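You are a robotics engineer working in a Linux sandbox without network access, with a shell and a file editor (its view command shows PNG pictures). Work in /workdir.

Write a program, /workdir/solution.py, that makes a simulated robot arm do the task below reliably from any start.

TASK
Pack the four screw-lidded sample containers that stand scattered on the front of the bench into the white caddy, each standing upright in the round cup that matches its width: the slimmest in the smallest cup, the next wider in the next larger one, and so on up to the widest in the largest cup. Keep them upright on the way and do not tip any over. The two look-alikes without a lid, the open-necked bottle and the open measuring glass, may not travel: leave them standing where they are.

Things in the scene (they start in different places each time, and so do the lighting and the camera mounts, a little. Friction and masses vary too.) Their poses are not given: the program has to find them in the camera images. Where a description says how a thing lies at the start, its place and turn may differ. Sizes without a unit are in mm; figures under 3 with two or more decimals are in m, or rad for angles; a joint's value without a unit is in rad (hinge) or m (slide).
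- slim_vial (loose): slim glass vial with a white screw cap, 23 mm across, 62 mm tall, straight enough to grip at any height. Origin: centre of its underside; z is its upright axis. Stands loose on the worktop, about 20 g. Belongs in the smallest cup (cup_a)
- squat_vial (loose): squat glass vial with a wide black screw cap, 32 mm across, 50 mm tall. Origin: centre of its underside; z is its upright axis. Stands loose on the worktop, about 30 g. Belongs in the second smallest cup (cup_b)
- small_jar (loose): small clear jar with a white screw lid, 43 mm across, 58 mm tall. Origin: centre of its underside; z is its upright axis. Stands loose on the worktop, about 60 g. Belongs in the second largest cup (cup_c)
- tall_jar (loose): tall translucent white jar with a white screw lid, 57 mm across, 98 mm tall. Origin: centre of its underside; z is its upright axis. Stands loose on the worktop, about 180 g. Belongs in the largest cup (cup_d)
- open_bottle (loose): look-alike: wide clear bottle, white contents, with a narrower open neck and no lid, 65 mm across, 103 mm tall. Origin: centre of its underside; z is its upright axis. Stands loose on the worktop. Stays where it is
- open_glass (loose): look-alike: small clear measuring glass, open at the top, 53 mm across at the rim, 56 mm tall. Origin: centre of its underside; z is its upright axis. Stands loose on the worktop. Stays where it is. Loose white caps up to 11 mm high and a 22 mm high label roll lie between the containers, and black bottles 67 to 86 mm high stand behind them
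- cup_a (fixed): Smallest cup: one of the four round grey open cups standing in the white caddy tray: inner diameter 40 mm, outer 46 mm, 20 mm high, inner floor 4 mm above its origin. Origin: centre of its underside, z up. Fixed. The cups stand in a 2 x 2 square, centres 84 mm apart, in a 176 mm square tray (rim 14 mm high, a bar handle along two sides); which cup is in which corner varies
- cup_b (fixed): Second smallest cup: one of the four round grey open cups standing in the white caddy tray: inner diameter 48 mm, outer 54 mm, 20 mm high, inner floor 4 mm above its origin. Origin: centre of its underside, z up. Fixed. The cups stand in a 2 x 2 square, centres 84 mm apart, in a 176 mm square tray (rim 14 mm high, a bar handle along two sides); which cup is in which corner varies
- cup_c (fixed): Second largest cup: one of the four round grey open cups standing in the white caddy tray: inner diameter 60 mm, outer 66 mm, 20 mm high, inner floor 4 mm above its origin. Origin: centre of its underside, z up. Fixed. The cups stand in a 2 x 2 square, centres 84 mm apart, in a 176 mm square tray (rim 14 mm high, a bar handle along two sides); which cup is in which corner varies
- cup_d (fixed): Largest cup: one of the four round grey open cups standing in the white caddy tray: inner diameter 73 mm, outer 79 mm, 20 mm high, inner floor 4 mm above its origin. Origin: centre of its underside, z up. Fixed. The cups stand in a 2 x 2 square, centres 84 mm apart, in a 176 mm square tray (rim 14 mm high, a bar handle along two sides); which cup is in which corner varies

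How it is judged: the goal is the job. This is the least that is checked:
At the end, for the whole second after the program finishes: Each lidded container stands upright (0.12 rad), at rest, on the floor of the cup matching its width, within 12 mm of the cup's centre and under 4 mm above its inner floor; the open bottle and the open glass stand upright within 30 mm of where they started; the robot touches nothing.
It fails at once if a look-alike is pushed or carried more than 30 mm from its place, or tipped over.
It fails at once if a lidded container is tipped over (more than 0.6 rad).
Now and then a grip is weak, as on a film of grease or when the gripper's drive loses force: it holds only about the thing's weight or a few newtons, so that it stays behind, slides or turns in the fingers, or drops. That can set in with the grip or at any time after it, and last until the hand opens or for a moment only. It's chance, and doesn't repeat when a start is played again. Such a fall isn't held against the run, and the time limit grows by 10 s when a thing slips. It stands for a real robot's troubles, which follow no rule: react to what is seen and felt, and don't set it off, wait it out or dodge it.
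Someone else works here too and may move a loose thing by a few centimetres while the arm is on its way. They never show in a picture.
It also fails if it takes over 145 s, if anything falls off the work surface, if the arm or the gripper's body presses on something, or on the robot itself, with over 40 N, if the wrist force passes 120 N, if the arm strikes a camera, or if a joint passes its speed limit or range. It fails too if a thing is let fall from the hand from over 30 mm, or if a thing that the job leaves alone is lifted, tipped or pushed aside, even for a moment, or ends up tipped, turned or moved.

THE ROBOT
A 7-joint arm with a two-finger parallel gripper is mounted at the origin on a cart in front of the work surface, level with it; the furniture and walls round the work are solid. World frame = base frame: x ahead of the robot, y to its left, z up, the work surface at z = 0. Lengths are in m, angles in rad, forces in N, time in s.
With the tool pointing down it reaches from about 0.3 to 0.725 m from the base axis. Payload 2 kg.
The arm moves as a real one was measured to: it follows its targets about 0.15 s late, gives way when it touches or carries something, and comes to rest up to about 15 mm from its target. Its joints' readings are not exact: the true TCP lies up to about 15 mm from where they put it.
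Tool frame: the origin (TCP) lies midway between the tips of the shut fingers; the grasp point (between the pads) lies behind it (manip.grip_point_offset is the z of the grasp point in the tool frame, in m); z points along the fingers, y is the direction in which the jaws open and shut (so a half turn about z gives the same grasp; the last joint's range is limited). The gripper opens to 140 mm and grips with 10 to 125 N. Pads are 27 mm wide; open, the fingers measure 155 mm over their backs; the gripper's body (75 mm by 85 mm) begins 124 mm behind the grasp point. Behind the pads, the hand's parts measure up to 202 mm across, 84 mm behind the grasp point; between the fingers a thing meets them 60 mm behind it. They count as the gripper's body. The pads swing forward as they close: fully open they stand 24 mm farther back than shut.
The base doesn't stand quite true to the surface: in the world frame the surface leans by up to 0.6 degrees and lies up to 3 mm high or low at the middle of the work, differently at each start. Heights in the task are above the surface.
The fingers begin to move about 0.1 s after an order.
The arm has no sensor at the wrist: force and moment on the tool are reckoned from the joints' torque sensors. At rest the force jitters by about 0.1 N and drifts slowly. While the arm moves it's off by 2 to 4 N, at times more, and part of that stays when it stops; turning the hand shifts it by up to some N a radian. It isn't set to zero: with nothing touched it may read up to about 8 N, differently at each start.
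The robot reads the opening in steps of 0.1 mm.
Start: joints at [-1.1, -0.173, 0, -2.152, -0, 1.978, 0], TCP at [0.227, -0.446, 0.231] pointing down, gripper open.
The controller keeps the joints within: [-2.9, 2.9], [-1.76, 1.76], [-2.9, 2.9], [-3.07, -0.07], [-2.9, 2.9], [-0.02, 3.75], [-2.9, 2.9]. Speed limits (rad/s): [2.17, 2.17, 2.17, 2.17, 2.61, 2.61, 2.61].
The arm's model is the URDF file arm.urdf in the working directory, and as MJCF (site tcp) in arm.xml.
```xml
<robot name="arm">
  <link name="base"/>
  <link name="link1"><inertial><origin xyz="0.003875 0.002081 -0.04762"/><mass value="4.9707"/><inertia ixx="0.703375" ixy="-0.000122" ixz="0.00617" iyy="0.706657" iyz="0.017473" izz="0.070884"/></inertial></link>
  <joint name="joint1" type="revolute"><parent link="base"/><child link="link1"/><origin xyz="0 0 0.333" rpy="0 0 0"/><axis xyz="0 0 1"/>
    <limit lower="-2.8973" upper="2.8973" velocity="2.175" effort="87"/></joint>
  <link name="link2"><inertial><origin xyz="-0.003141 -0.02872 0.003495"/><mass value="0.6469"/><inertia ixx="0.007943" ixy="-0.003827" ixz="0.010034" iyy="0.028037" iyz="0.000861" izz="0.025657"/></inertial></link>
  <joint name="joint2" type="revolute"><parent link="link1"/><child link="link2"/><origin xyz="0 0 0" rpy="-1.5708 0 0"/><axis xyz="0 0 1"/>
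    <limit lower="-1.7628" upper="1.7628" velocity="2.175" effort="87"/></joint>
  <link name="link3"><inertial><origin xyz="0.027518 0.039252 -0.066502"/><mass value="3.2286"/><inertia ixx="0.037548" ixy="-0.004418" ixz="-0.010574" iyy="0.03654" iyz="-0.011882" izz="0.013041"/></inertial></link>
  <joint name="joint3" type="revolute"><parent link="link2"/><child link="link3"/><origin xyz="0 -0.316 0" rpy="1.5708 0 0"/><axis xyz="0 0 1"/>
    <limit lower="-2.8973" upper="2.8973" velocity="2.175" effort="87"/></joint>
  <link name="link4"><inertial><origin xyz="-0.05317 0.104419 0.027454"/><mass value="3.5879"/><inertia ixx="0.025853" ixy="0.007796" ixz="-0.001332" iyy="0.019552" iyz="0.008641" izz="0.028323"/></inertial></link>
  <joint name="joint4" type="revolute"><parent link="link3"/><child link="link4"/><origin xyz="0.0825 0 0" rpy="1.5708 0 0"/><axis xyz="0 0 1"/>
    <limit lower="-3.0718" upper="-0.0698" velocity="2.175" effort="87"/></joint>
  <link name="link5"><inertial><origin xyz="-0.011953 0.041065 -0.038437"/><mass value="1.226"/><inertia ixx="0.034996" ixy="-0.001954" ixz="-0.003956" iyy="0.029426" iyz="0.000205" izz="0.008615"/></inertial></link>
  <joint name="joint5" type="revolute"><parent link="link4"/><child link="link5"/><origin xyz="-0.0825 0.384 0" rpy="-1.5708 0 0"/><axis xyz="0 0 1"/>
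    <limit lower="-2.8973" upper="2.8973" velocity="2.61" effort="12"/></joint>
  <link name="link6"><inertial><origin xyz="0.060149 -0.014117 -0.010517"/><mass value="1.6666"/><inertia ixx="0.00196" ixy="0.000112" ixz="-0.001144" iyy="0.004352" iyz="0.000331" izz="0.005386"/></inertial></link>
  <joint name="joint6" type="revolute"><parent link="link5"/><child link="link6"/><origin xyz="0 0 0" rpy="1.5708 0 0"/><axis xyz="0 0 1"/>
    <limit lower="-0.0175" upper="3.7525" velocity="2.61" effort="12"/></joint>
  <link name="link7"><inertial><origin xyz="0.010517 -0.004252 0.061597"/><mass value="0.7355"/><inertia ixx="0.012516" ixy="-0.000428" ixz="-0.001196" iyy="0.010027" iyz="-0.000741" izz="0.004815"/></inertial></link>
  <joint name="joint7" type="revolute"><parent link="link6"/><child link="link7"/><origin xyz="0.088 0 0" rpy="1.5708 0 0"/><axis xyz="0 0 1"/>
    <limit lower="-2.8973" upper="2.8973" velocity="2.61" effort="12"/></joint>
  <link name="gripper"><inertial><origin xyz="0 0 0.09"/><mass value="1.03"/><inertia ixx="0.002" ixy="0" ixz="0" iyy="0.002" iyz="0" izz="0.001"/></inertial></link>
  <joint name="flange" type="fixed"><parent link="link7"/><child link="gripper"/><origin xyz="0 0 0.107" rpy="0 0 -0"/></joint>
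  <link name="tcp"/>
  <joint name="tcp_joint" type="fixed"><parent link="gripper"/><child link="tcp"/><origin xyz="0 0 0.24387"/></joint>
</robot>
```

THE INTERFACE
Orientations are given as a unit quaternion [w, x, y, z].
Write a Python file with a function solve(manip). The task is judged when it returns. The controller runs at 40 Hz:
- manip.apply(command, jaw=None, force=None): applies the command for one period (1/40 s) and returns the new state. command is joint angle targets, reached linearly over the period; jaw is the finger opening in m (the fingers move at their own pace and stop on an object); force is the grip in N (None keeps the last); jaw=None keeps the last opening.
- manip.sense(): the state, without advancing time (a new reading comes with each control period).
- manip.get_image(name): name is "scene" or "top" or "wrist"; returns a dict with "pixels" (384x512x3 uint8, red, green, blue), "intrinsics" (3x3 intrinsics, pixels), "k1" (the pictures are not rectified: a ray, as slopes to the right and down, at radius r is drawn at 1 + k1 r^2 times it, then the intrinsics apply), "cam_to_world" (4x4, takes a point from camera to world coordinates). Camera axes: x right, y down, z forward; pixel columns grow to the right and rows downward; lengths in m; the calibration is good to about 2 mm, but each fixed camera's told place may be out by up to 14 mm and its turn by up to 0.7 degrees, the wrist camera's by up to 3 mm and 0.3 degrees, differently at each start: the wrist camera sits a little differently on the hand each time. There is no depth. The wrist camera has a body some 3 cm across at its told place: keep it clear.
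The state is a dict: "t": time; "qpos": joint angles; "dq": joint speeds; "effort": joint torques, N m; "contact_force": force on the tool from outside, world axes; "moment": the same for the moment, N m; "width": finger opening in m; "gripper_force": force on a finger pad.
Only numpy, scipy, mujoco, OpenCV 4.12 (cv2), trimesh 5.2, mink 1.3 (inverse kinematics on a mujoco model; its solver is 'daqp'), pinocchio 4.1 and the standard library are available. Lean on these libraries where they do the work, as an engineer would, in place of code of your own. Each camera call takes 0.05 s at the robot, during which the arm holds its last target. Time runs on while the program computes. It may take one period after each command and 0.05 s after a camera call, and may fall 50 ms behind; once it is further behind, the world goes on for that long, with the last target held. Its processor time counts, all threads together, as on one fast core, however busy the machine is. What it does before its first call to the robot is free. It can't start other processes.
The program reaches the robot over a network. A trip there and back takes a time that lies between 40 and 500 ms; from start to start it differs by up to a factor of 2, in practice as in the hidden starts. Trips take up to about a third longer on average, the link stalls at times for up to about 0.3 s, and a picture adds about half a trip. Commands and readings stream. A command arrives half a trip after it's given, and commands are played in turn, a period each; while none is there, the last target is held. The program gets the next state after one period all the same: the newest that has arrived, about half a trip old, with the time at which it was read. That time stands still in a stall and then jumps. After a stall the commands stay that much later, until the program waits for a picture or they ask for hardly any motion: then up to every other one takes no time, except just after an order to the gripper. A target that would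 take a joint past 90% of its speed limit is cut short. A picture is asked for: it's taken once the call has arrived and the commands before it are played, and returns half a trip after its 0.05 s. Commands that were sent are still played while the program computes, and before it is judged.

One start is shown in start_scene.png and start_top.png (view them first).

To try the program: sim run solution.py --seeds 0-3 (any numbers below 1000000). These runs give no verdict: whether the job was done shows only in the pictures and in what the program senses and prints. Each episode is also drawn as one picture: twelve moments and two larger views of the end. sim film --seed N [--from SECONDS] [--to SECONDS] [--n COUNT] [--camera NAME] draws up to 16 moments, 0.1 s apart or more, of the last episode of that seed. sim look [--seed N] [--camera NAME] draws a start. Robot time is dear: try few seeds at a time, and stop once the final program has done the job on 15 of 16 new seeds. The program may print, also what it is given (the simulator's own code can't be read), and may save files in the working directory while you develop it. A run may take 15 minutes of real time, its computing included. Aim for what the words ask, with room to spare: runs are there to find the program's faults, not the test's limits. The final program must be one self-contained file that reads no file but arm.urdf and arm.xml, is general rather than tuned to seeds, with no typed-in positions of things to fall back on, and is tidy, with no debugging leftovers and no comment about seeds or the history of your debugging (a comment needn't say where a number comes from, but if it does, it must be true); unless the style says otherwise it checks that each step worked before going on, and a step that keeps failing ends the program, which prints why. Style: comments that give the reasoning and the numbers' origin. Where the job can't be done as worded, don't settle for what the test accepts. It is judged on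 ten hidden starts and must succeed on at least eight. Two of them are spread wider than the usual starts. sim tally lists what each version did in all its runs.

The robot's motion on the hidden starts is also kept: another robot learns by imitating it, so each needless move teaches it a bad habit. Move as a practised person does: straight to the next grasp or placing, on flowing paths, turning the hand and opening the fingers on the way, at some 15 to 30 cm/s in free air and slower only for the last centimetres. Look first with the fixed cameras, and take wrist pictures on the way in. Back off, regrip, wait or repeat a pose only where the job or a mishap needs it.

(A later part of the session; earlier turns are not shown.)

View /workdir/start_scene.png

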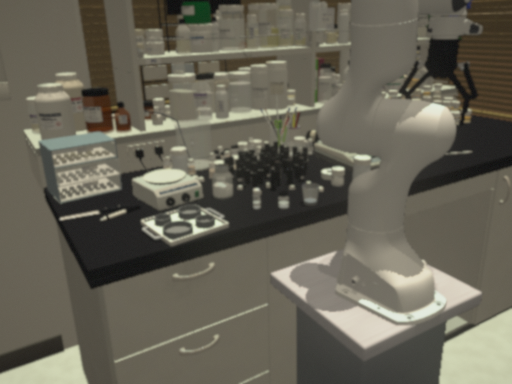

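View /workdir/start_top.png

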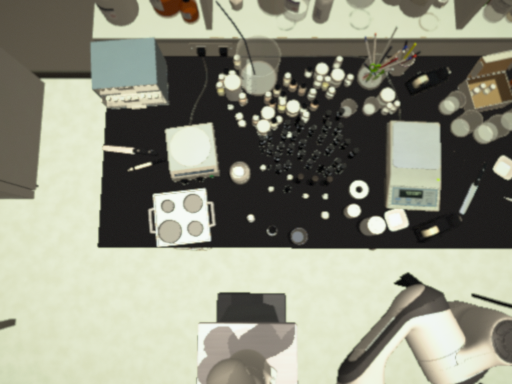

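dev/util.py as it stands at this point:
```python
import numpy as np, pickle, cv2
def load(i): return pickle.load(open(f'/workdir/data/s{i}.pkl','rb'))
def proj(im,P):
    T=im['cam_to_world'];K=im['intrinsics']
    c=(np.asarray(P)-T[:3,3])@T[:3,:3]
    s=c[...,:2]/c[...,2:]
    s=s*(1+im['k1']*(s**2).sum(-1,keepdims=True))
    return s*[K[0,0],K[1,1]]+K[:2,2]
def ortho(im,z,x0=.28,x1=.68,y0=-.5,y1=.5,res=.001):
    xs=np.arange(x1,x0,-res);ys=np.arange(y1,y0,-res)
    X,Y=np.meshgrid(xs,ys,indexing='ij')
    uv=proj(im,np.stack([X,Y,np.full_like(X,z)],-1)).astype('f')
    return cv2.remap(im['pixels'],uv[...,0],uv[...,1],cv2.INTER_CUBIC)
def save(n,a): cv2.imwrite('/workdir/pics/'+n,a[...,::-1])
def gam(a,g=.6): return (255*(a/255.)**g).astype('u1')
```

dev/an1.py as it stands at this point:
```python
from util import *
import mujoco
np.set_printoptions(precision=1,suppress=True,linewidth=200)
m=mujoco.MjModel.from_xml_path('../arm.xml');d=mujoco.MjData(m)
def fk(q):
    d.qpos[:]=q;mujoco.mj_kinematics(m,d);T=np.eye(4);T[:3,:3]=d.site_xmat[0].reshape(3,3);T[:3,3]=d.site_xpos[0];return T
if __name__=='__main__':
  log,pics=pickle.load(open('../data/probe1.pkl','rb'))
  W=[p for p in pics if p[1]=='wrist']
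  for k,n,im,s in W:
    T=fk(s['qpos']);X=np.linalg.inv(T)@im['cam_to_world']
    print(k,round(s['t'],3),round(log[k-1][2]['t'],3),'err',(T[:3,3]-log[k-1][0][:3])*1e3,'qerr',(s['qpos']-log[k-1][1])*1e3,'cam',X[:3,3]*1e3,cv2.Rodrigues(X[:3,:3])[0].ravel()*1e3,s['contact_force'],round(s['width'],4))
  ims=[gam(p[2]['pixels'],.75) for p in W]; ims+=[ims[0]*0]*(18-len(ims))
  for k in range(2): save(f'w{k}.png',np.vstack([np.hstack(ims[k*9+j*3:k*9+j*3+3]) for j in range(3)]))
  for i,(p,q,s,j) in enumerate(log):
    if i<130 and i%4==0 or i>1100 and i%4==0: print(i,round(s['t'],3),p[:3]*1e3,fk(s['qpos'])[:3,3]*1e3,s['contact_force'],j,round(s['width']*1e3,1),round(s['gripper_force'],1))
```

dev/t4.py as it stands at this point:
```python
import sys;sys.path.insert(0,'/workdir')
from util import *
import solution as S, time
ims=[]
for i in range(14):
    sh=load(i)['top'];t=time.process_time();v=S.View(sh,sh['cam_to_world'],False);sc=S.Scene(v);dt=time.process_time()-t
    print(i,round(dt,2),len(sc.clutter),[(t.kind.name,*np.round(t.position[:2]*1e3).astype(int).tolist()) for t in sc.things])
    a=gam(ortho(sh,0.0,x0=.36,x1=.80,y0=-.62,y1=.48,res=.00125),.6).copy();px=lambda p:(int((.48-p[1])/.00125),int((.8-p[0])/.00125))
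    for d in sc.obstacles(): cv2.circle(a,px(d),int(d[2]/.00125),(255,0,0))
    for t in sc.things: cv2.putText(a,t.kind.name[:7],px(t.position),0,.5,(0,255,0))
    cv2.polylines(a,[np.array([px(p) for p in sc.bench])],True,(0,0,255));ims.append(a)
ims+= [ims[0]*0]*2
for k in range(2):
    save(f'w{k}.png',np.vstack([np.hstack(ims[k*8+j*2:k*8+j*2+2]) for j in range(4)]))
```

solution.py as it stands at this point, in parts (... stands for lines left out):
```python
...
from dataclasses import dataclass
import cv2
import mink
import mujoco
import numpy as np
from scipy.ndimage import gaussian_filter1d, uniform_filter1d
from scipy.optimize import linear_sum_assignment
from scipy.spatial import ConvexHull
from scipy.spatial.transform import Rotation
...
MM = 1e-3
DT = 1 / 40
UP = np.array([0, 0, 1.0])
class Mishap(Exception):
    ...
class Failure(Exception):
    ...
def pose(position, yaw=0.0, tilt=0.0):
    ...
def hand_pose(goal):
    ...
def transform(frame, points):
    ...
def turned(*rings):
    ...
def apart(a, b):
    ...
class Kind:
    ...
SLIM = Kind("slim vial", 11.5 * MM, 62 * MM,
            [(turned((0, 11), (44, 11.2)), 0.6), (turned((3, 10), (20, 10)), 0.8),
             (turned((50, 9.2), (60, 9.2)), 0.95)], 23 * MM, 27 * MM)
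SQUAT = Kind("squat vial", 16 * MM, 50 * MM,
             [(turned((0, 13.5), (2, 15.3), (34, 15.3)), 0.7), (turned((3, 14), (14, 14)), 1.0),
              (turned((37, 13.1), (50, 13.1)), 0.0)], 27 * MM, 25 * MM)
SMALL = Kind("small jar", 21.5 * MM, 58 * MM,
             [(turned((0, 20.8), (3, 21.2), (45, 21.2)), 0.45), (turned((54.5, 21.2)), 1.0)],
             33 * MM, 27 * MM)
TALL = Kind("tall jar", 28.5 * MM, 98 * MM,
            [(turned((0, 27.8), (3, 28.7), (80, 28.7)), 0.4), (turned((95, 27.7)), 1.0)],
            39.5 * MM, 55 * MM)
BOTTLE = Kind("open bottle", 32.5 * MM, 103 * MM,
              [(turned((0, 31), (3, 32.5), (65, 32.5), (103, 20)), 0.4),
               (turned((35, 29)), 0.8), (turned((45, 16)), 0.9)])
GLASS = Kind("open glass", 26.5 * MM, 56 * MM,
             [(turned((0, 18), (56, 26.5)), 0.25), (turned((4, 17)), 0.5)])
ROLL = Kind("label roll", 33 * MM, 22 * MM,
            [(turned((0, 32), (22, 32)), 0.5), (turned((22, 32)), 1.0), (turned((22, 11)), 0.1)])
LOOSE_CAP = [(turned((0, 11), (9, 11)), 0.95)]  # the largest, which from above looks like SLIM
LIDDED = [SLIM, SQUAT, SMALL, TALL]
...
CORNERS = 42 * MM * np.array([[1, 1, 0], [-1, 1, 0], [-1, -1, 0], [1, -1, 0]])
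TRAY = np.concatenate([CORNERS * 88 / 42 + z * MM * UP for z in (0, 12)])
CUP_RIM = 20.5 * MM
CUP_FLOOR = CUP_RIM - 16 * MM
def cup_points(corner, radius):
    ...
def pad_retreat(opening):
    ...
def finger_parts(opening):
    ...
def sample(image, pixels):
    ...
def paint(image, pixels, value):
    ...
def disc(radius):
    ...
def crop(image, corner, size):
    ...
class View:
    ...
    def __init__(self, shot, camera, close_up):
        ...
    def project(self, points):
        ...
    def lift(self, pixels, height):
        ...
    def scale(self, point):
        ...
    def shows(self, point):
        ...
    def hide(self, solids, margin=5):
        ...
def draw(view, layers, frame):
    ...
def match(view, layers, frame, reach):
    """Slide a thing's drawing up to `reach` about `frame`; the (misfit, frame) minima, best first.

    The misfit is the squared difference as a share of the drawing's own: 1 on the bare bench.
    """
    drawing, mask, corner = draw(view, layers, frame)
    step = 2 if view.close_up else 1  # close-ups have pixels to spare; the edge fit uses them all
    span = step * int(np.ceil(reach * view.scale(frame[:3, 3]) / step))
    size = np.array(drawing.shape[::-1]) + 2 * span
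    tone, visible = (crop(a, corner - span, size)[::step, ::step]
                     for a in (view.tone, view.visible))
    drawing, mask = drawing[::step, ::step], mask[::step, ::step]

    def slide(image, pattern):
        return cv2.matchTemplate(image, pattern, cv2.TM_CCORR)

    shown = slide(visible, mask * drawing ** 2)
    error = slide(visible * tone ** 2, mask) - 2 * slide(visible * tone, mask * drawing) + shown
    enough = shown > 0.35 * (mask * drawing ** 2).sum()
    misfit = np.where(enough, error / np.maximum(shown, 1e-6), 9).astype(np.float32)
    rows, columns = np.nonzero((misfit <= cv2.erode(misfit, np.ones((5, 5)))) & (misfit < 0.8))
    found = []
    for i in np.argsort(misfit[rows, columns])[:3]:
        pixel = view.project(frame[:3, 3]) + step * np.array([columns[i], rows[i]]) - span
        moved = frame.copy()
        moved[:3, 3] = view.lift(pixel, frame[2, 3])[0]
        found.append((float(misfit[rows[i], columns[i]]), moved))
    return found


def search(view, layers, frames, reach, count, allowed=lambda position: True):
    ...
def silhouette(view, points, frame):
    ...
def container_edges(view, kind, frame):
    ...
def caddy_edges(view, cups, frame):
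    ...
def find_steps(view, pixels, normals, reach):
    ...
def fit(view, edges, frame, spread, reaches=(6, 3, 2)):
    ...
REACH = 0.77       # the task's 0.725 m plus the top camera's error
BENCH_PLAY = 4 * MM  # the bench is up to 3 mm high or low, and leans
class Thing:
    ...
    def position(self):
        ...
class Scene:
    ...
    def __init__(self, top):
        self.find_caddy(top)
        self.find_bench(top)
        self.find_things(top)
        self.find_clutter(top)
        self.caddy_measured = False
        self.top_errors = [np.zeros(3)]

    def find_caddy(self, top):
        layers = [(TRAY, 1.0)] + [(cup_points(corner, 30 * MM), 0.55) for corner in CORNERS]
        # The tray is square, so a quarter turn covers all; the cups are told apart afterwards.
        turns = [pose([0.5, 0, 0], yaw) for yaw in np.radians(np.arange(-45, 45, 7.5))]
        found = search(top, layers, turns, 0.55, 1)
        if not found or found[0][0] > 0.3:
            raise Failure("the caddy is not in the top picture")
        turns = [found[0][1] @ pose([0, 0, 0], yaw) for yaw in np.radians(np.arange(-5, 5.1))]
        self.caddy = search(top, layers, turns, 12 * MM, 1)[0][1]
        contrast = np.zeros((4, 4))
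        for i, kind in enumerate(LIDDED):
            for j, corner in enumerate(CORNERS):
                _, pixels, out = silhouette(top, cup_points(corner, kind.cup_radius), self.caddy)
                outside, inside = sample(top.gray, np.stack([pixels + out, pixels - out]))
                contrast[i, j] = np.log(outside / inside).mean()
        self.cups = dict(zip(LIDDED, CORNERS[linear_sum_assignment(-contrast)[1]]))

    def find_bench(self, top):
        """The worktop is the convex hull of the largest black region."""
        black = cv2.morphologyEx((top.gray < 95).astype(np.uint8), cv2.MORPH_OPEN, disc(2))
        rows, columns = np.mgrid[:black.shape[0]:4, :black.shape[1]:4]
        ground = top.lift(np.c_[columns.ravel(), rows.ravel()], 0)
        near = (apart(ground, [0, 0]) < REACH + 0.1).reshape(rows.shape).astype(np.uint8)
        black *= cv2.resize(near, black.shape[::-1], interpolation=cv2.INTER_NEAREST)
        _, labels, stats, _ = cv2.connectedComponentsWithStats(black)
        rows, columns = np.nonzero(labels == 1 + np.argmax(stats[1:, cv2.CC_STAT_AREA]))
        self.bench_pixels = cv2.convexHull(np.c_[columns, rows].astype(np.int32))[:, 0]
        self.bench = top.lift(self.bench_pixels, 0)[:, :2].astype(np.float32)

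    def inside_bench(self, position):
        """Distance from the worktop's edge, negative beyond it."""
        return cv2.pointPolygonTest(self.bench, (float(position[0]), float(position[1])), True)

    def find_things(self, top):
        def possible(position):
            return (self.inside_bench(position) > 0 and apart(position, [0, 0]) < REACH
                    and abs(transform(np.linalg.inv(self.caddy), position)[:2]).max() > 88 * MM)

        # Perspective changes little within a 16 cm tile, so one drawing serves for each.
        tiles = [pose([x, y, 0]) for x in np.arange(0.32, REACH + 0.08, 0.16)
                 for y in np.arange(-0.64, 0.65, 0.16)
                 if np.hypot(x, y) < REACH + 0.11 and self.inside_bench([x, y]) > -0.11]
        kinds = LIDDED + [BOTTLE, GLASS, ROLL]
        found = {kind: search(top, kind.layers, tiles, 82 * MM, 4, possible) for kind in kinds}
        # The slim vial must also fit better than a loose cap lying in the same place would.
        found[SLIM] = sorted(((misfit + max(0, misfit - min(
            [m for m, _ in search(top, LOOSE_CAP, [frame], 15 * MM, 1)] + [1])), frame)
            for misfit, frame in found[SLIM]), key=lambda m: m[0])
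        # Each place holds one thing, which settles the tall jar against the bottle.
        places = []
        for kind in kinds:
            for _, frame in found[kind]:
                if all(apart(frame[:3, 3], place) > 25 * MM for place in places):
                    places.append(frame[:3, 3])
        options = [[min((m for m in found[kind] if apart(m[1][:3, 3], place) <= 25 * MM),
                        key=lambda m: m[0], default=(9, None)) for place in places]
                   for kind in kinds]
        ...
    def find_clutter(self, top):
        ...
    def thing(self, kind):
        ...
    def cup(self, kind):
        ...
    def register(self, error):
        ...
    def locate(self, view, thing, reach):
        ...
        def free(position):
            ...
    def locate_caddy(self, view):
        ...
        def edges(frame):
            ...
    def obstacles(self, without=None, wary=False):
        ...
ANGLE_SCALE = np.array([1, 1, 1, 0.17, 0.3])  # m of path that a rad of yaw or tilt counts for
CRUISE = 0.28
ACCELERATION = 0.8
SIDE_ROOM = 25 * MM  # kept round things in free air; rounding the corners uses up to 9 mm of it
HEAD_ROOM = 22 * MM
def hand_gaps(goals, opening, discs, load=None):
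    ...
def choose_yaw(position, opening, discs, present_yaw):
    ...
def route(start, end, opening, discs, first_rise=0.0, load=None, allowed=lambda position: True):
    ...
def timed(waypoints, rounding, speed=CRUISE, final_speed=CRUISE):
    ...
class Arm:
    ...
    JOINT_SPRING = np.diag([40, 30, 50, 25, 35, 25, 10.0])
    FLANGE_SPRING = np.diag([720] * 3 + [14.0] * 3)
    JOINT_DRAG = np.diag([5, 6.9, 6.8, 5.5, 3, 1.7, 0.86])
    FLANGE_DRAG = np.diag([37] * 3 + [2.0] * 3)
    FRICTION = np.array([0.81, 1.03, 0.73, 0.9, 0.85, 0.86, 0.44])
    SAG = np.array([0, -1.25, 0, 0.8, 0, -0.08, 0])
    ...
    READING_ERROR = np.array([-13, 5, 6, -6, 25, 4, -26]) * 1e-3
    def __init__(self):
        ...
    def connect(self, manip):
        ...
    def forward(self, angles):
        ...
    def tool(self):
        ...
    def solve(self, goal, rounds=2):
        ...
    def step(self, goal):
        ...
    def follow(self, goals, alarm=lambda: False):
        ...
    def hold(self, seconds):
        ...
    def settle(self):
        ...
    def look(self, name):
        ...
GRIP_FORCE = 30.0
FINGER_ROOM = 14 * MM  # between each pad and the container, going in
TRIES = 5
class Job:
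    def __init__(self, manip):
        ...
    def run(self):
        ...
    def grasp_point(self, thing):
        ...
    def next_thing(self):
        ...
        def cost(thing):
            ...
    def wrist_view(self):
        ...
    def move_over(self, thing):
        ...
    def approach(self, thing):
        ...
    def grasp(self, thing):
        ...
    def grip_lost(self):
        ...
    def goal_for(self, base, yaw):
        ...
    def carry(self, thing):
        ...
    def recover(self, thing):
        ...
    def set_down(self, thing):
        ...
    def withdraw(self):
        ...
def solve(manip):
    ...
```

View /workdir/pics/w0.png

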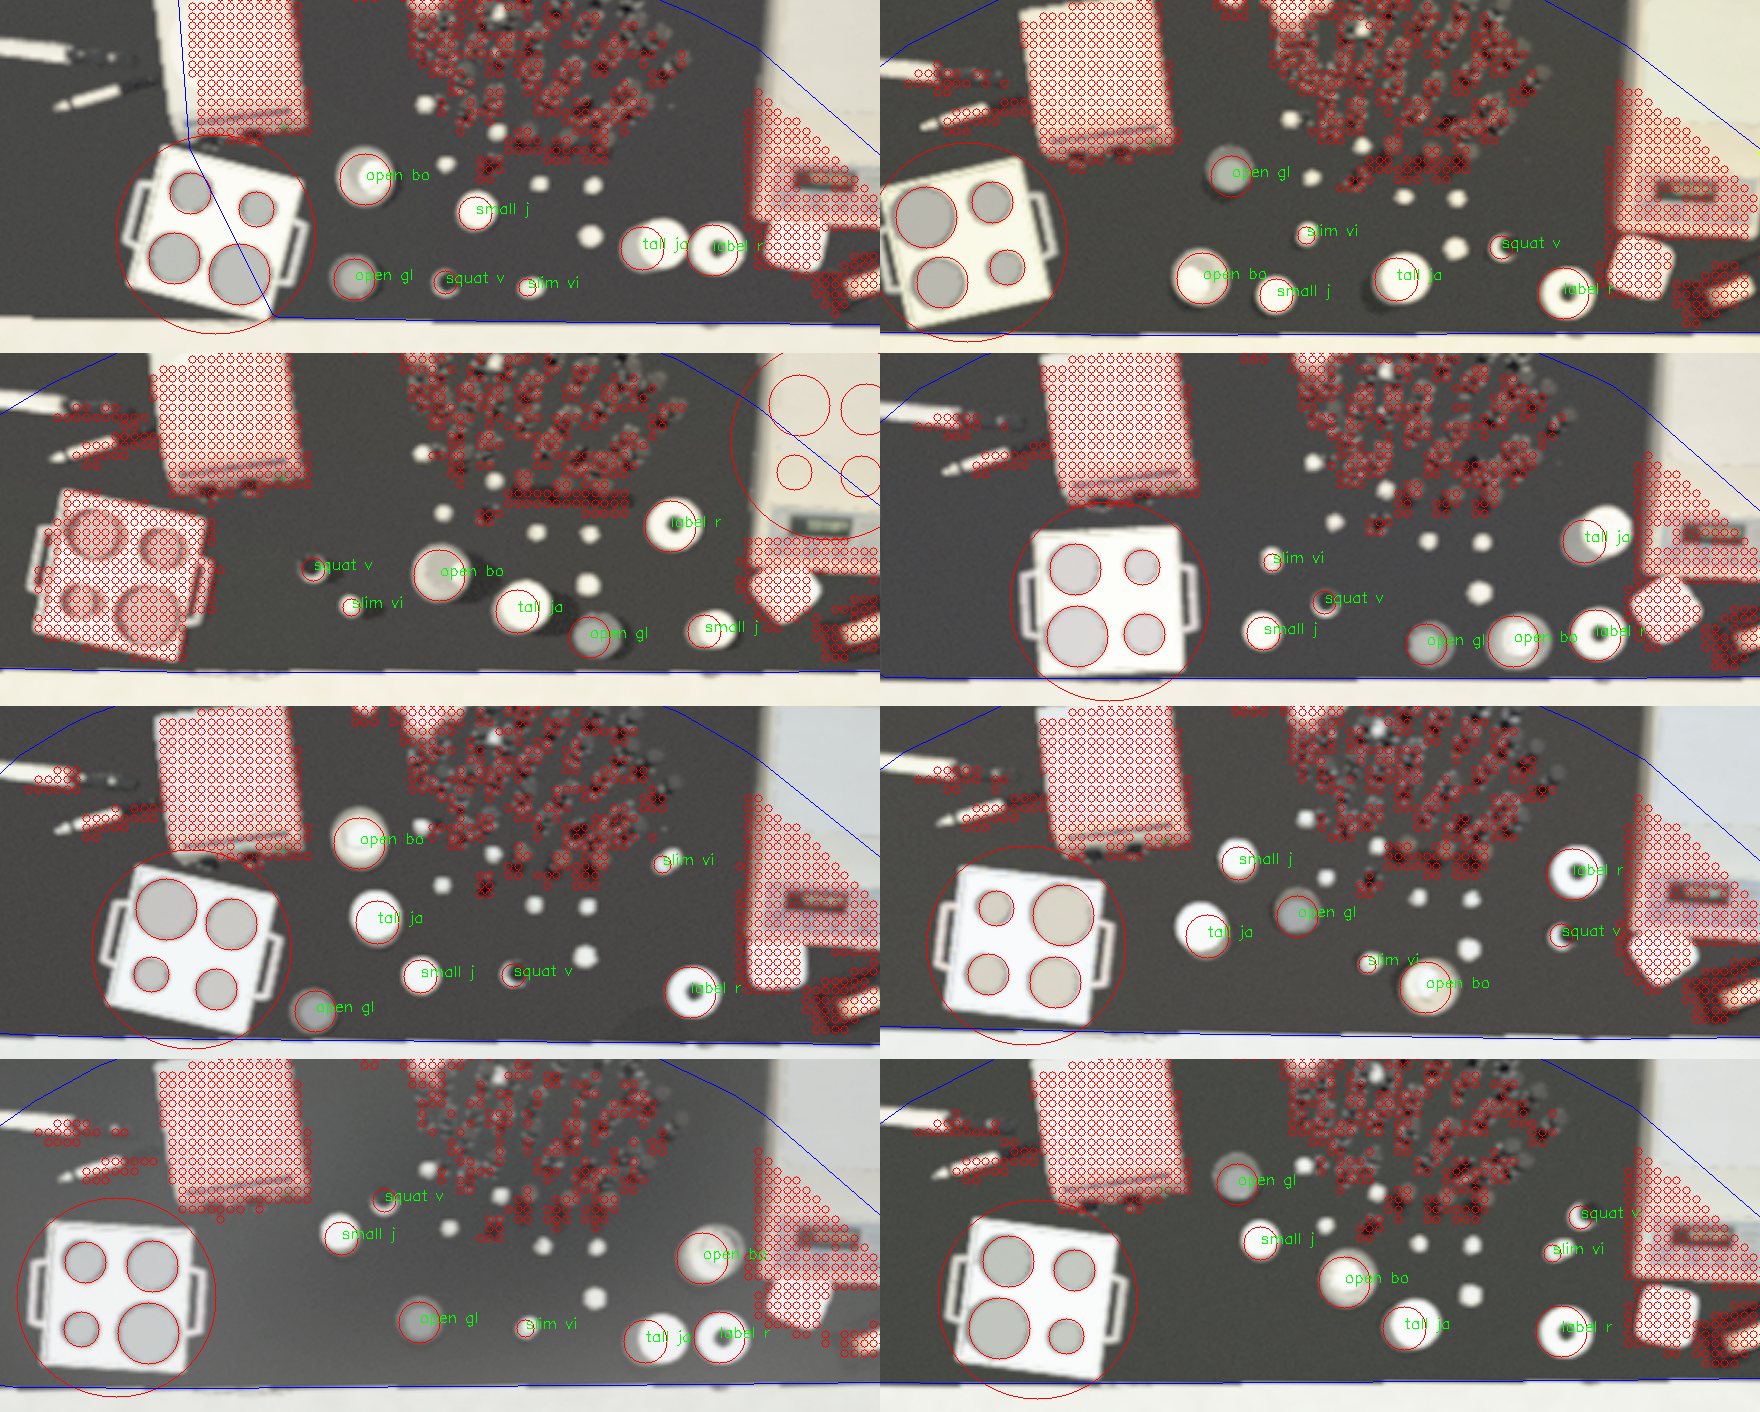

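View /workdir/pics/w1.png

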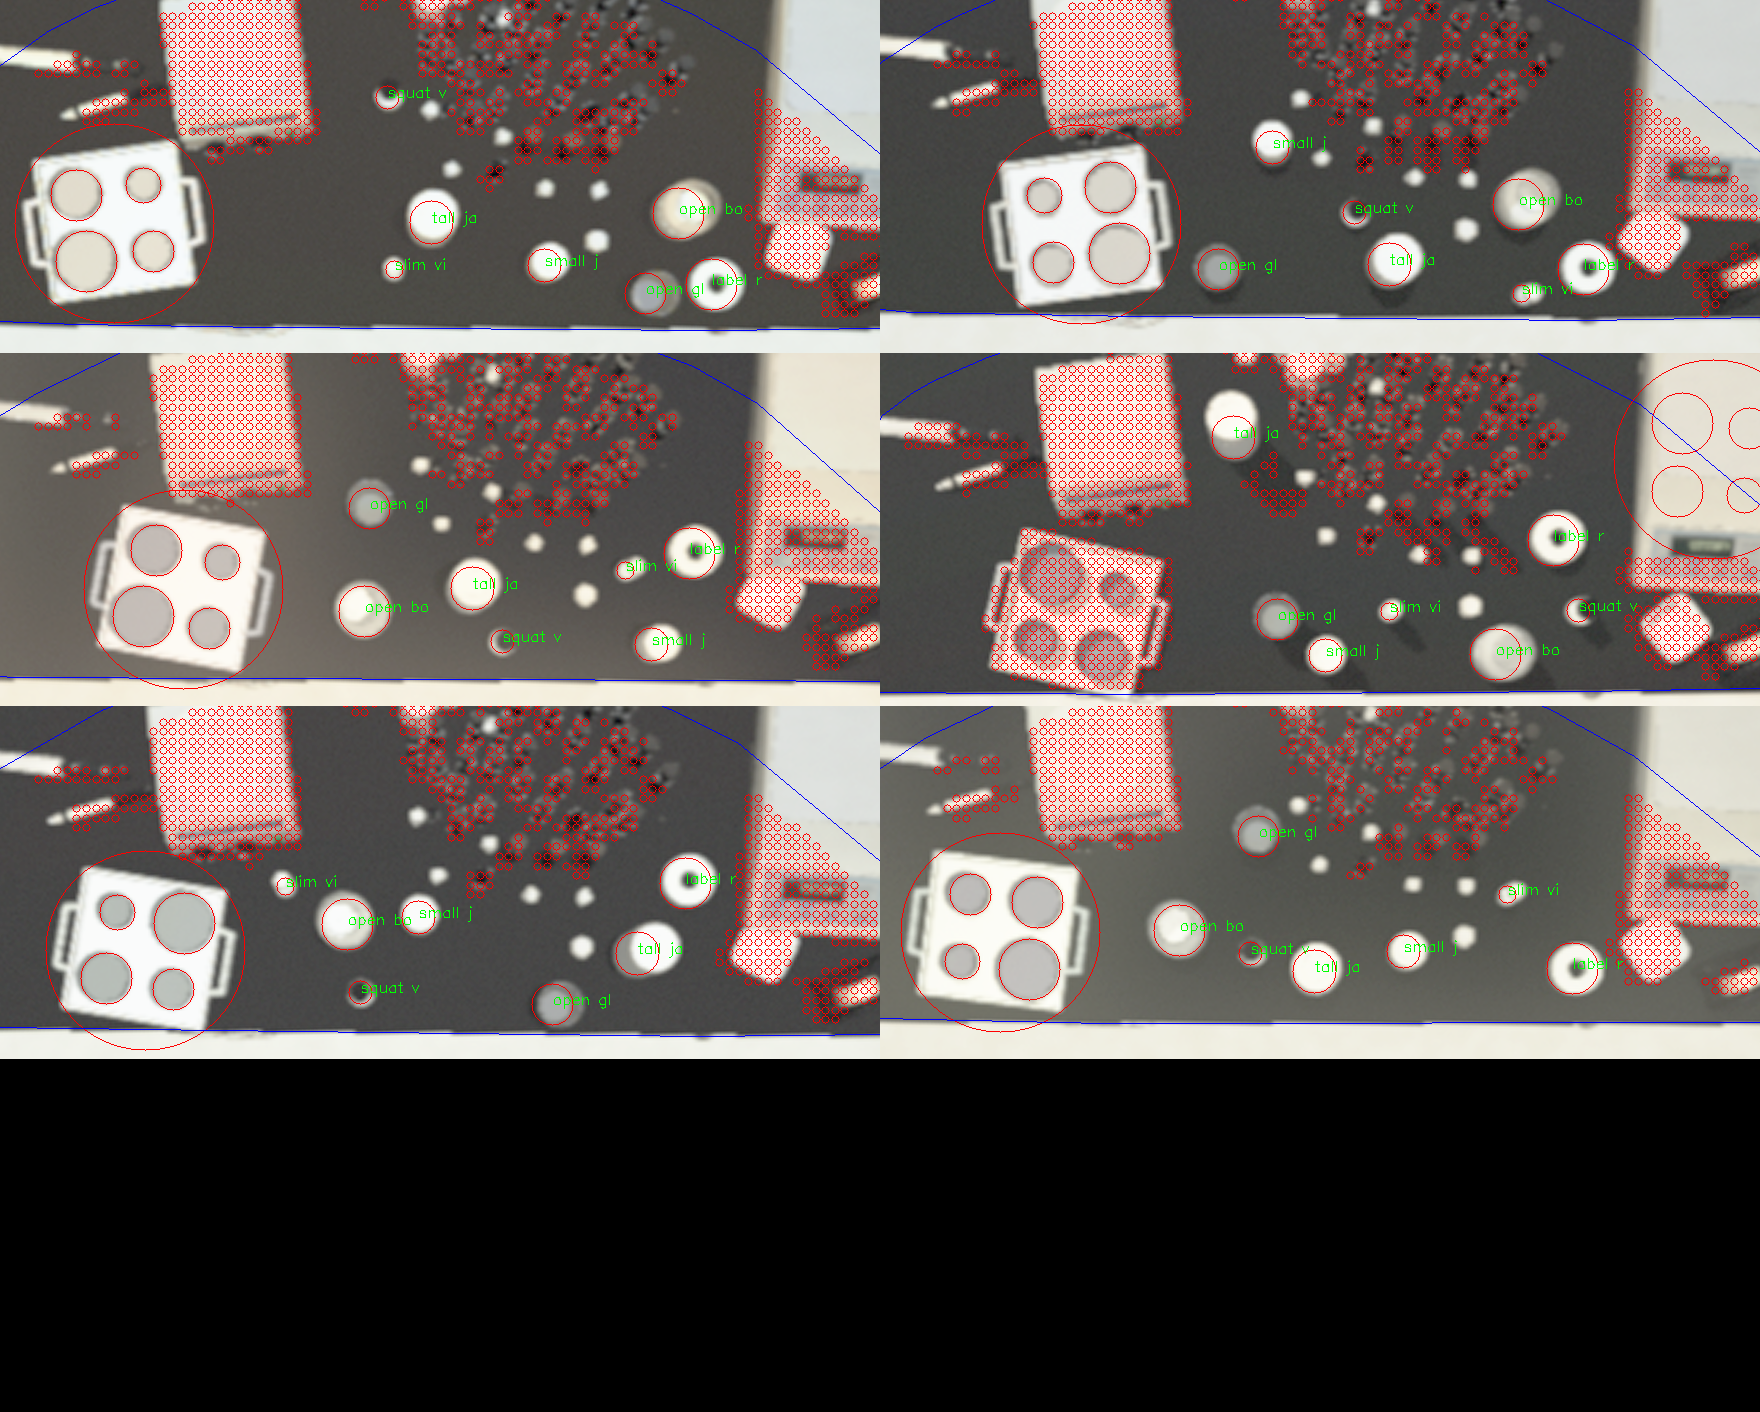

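```bash
cd /workdir; python - <<'EOF'
s=open('solution.py').read()
a=s.index("    def find_caddy(self, top):");b=s.index("    def inside_bench")
s=s[:a]+'''    def find_bench(self, top):
        """The worktop is the convex hull of the largest black region."""
        black = cv2.morphologyEx((top.gray < 95).astype(np.uint8), cv2.MORPH_OPEN, disc(2))
        _, labels, stats, _ = cv2.connectedComponentsWithStats(black)
        rows, columns = np.nonzero(labels == 1 + np.argmax(stats[1:, cv2.CC_STAT_AREA]))
        self.bench_pixels = cv2.convexHull(np.c_[columns, rows].astype(np.int32))[:, 0]
        self.bench = top.lift(self.bench_pixels, 0)[:, :2].astype(np.float32)

    def find_caddy(self, top):
        """Of the white squares in reach, the caddy is the one with four cups' rims in it."""
        layers = [(TRAY, 1.0)] + [(cup_points(corner, 30 * MM), 0.55) for corner in CORNERS]
        # The tray is square, so a quarter turn covers all; the cups are told apart afterwards.
        turns = [pose([0.55, 0, 0], yaw) for yaw in np.radians(np.arange(-45, 45, 9))]
        best = 0.1  # the caddy's rims have a contrast of 0.2 and more, plain white has none
        self.caddy = None
        for _, rough in search(top, layers, turns, [0.25, 0.6], 3, self.within_reach):
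            turns = [rough @ pose([0, 0, 0], yaw) for yaw in np.radians(np.arange(-6, 6.1, 1.5))]
            for _, frame in search(top, layers, turns, 12 * MM, 1):
                contrast = np.zeros((4, 4))
                for i, j in np.ndindex(4, 4):
                    cup = cup_points(CORNERS[j], LIDDED[i].cup_radius)
                    _, pixels, out = silhouette(top, cup, frame)
                    outside, inside = sample(top.gray, np.stack([pixels + out, pixels - out]))
                    contrast[i, j] = np.log((outside + 20) / (inside + 20)).mean()
                kinds, corners = linear_sum_assignment(-contrast)
                if contrast[kinds, corners].mean() > best:
                    best = contrast[kinds, corners].mean()
                    self.caddy, self.cups = frame, dict(zip(LIDDED, CORNERS[corners]))
        if self.caddy is None:
            raise Failure("the caddy is not in the top picture")

    def within_reach(self, position):
        return self.inside_bench(position) > 0 and apart(position, [0, 0]) < REACH

'''+s[b:]
s=s.replace("""        self.find_caddy(top)
        self.find_bench(top)
""","""        self.find_bench(top)
        self.find_caddy(top)
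""")
s=s.replace("(self.inside_bench(position) > 0 and apart(position, [0, 0]) < REACH\n","(self.within_reach(position)\n")
s=s.replace("""    span = step * int(np.ceil(reach * view.scale(frame[:3, 3]) / step))
""","""    # A reach along the world's x and y becomes one along the picture's columns and rows.
    reach = abs(view.camera[:2, :2].T) @ reach if np.ndim(reach) else reach
    span = step * np.ceil(reach * view.scale(frame[:3, 3]) / step).astype(int)
""")
open('solution.py','w').write(s)
EOF
cd dev; sed -i 's/print(i,round(dt,2),/print(i,round(dt,2),sc.caddy[:2,3].round(3),[int(np.flatnonzero((S.CORNERS==c).all(1))[0]) for c in sc.cups.values()],/' t4.py; python t4.py | cut -c1-80
cat > wrap.py <<'EOF'
import pickle, types, sys, time, numpy as np
S=types.ModuleType('solution');sys.modules['solution']=S
exec(compile(open('solution.py').read(),'solution.py','exec'),S.__dict__)
class Rec:
    def __init__(s,m): s.m=m;s.log=[];s.pics=[];s.arm=None
    def sense(s): return s.m.sense()
    def apply(s,c,j=None,f=None):
        st=s.m.apply(c,j,f);s.log.append((s.arm.goal.copy(),np.array(c),st,j,s.arm.angles.copy()));return st
    def get_image(s,n):
        im=s.m.get_image(n);s.pics.append((len(s.log),n,im,s.m.sense()));return im
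def solve(manip):
    r=Rec(manip);ev=[]
    oc=S.Arm.connect
    def conn(a,m): r.arm=a;oc(a,m)
    S.Arm.connect=conn
    def trace(cls,name):
        f=getattr(cls,name)
        def g(self,*a,**k):
            n0=len(r.log)
            try: return f(self,*a,**k)
            finally:
                t=a[0] if a and hasattr(a[0],'kind') else None
                ev.append((name,n0,len(r.log),len(r.pics),t and t.kind.name,t and t.frame.copy(),getattr(self,'in_hand',None),self.scene.caddy.copy(),t and t.kind.cup_radius and self.scene.cup(t.kind)))
        setattr(cls,name,g)
    for n in dir(S.Job):
        if n in('approach','grasp','carry','set_down','withdraw','recover','stand_up','find_fallen'): trace(S.Job,n)
    fits=[];of=S.fit
    def fit(view,edges,frame,*a,**k):
        o=of(view,edges,frame,*a,**k);fits.append((len(r.pics)-1,view.camera,o[0].copy(),o[1],edges(o[0])[0]));return o
    S.fit=fit
    try: S.solve(r)
    finally:
        tag='%04d'%(int(r.pics[0][2]['cam_to_world'][:3,3].sum()*1e7)%10000);print('tag',tag)
        pickle.dump((r.log,r.pics,ev,fits),open('data/run_%s.pkl'%tag,'wb'))
EOF
cat > show.py <<'EOF'
import sys;sys.path.insert(0,'/workdir')
from util import *
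import solution as S
from an1 import fk
np.set_printoptions(precision=1,suppress=True,linewidth=220)
def run(tag,pic=True):
    log,pics,ev,fits=pickle.load(open(f'../data/run_{tag}.pkl','rb'));print('==',tag)
    for name,a,b,npic,kind,fr,ih,cad,cup in ev:
        b=min(b,len(log));s=log[b-1][2] if name not in('approach',) else pics[npic-1][3];g=log[b-1][0];X=fk(s['qpos']+S.Arm.READING_ERROR)
        line='%-9s %-10s %4d-%4d t=%5.1f goal'%(name,kind,a,b,s['t'])+str(g[:3]*1e3)+' yaw %.2f'%g[3]
        if name=='approach': line+=' pos'+str(fr[:3,3]*1e3)+' err'+str((X[:3,3]-g[:3])*1e3)
        if name=='grasp' and ih is not None: line+=' inhand'+str(ih[:3,3]*1e3)+' err'+str((X[:3,3]-g[:3])*1e3)+' w %.1f F %.0f'%(pics[npic-1][3]['width']*1e3,pics[npic-1][3]['gripper_force'])
        if name=='set_down': line+=' off'+str((fr[:3,3]-cup)*1e3)+' caddy'+str(cad[:3,3]*1e3)+' dF %.1f'%(max(l[2]['contact_force'][2] for l in log[a:b])-log[a][2]['contact_force'][2])
        if name=='carry': w=[l[2]['width']*1e3 for l in log[a:b]];line+=' w %.1f..%.1f Fmin %.0f zmax %.0f'%(min(w),max(w),min(l[2]['gripper_force'] for l in log[a:b]),max(l[0][2] for l in log[a:b])*1e3)
        if name!='x': line+=' sup'+str([round(f[3],2) for f in fits if f[0]==npic-1][:3]) if name!='carry' else ''
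        print(line)
    if not pic: return
    ims=[]
    for i,(k,n,im,s) in enumerate(pics):
        a=gam(im['pixels'],.7).copy()
        for j,cam,fr,sup,pts in fits:
            if j==i:
                for u in proj(dict(im,cam_to_world=cam),S.transform(fr,pts)): cv2.circle(a,(int(round(u[0])),int(round(u[1]))),0,(255,0,0) if sup<.6 else (0,255,0),2)
        cv2.putText(a,'%d t=%.1f'%(i,s['t']),(5,20),0,.6,(255,255,0),2);ims.append(a)
    ims=ims[1:];ims+=[ims[0]*0]*(-len(ims)%4)
    save(f'r{tag}.png',np.vstack([np.hstack(ims[i:i+4]) for i in range(0,len(ims),4)][:5]))
if __name__=='__main__':
    for t in sys.argv[1:]: run(t)
EOF
cd ..; sim run dev/wrap.py --seeds 0
```

```text
0 0.39 [0.507 0.211] [3, 0, 1, 2] 721 [('slim vial', 440, -179), ('squat vial', 
1 0.45 [0.497 0.372] [2, 3, 1, 0] 862 [('slim vial', 506, -54), ('squat vial', 4
2 0.44 [0.523 0.33 ] [1, 3, 0, 2] 732 [('slim vial', 481, 41), ('squat vial', 52
3 0.43 [0.488 0.193] [3, 2, 0, 1] 748 [('slim vial', 538, -11), ('squat vial', 4
4 0.45 [0.496 0.239] [1, 2, 3, 0] 799 [('slim vial', 602, -348), ('squat vial', 
5 0.44 [0.5   0.299] [0, 1, 2, 3] 788 [('slim vial', 477, -130), ('squat vial', 
6 0.42 [0.503 0.332] [1, 0, 3, 2] 657 [('slim vial', 463, -177), ('squat vial', 
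7 0.44 [0.5   0.284] [2, 3, 0, 1] 753 [('slim vial', 557, -360), ('squat vial', 
8 0.43 [0.523 0.334] [3, 2, 0, 1] 768 [('slim vial', 463, -13), ('squat vial', 6
9 0.42 [0.518 0.227] [0, 1, 3, 2] 701 [('slim vial', 433, -322), ('squat vial', 
10 0.42 [0.507 0.253] [3, 2, 0, 1] 765 [('slim vial', 528, -302), ('squat vial',
11 0.42 [0.474 0.233] [3, 1, 2, 0] 887 [('slim vial', 477, -157), ('squat vial',
12 0.39 [0.496 0.3  ] [0, 2, 1, 3] 784 [('slim vial', 574, 123), ('squat vial', 
13 0.42 [0.517 0.331] [1, 0, 3, 2] 644 [('slim vial', 564, -304), ('squat vial',
seed 0: ran (34.5 s, 0.33 s of it while the program computed)
  peaks (forces smoothed over 0.04 s; joint_speed as a share of its limit): {'wrist_N': 14.0, 'joint_speed': 0.43}
  printed:
    all four containers are packed
    tag 4232
seed 0 drawn, picture: /workdir/pics/film_22_0.png
1 run
```

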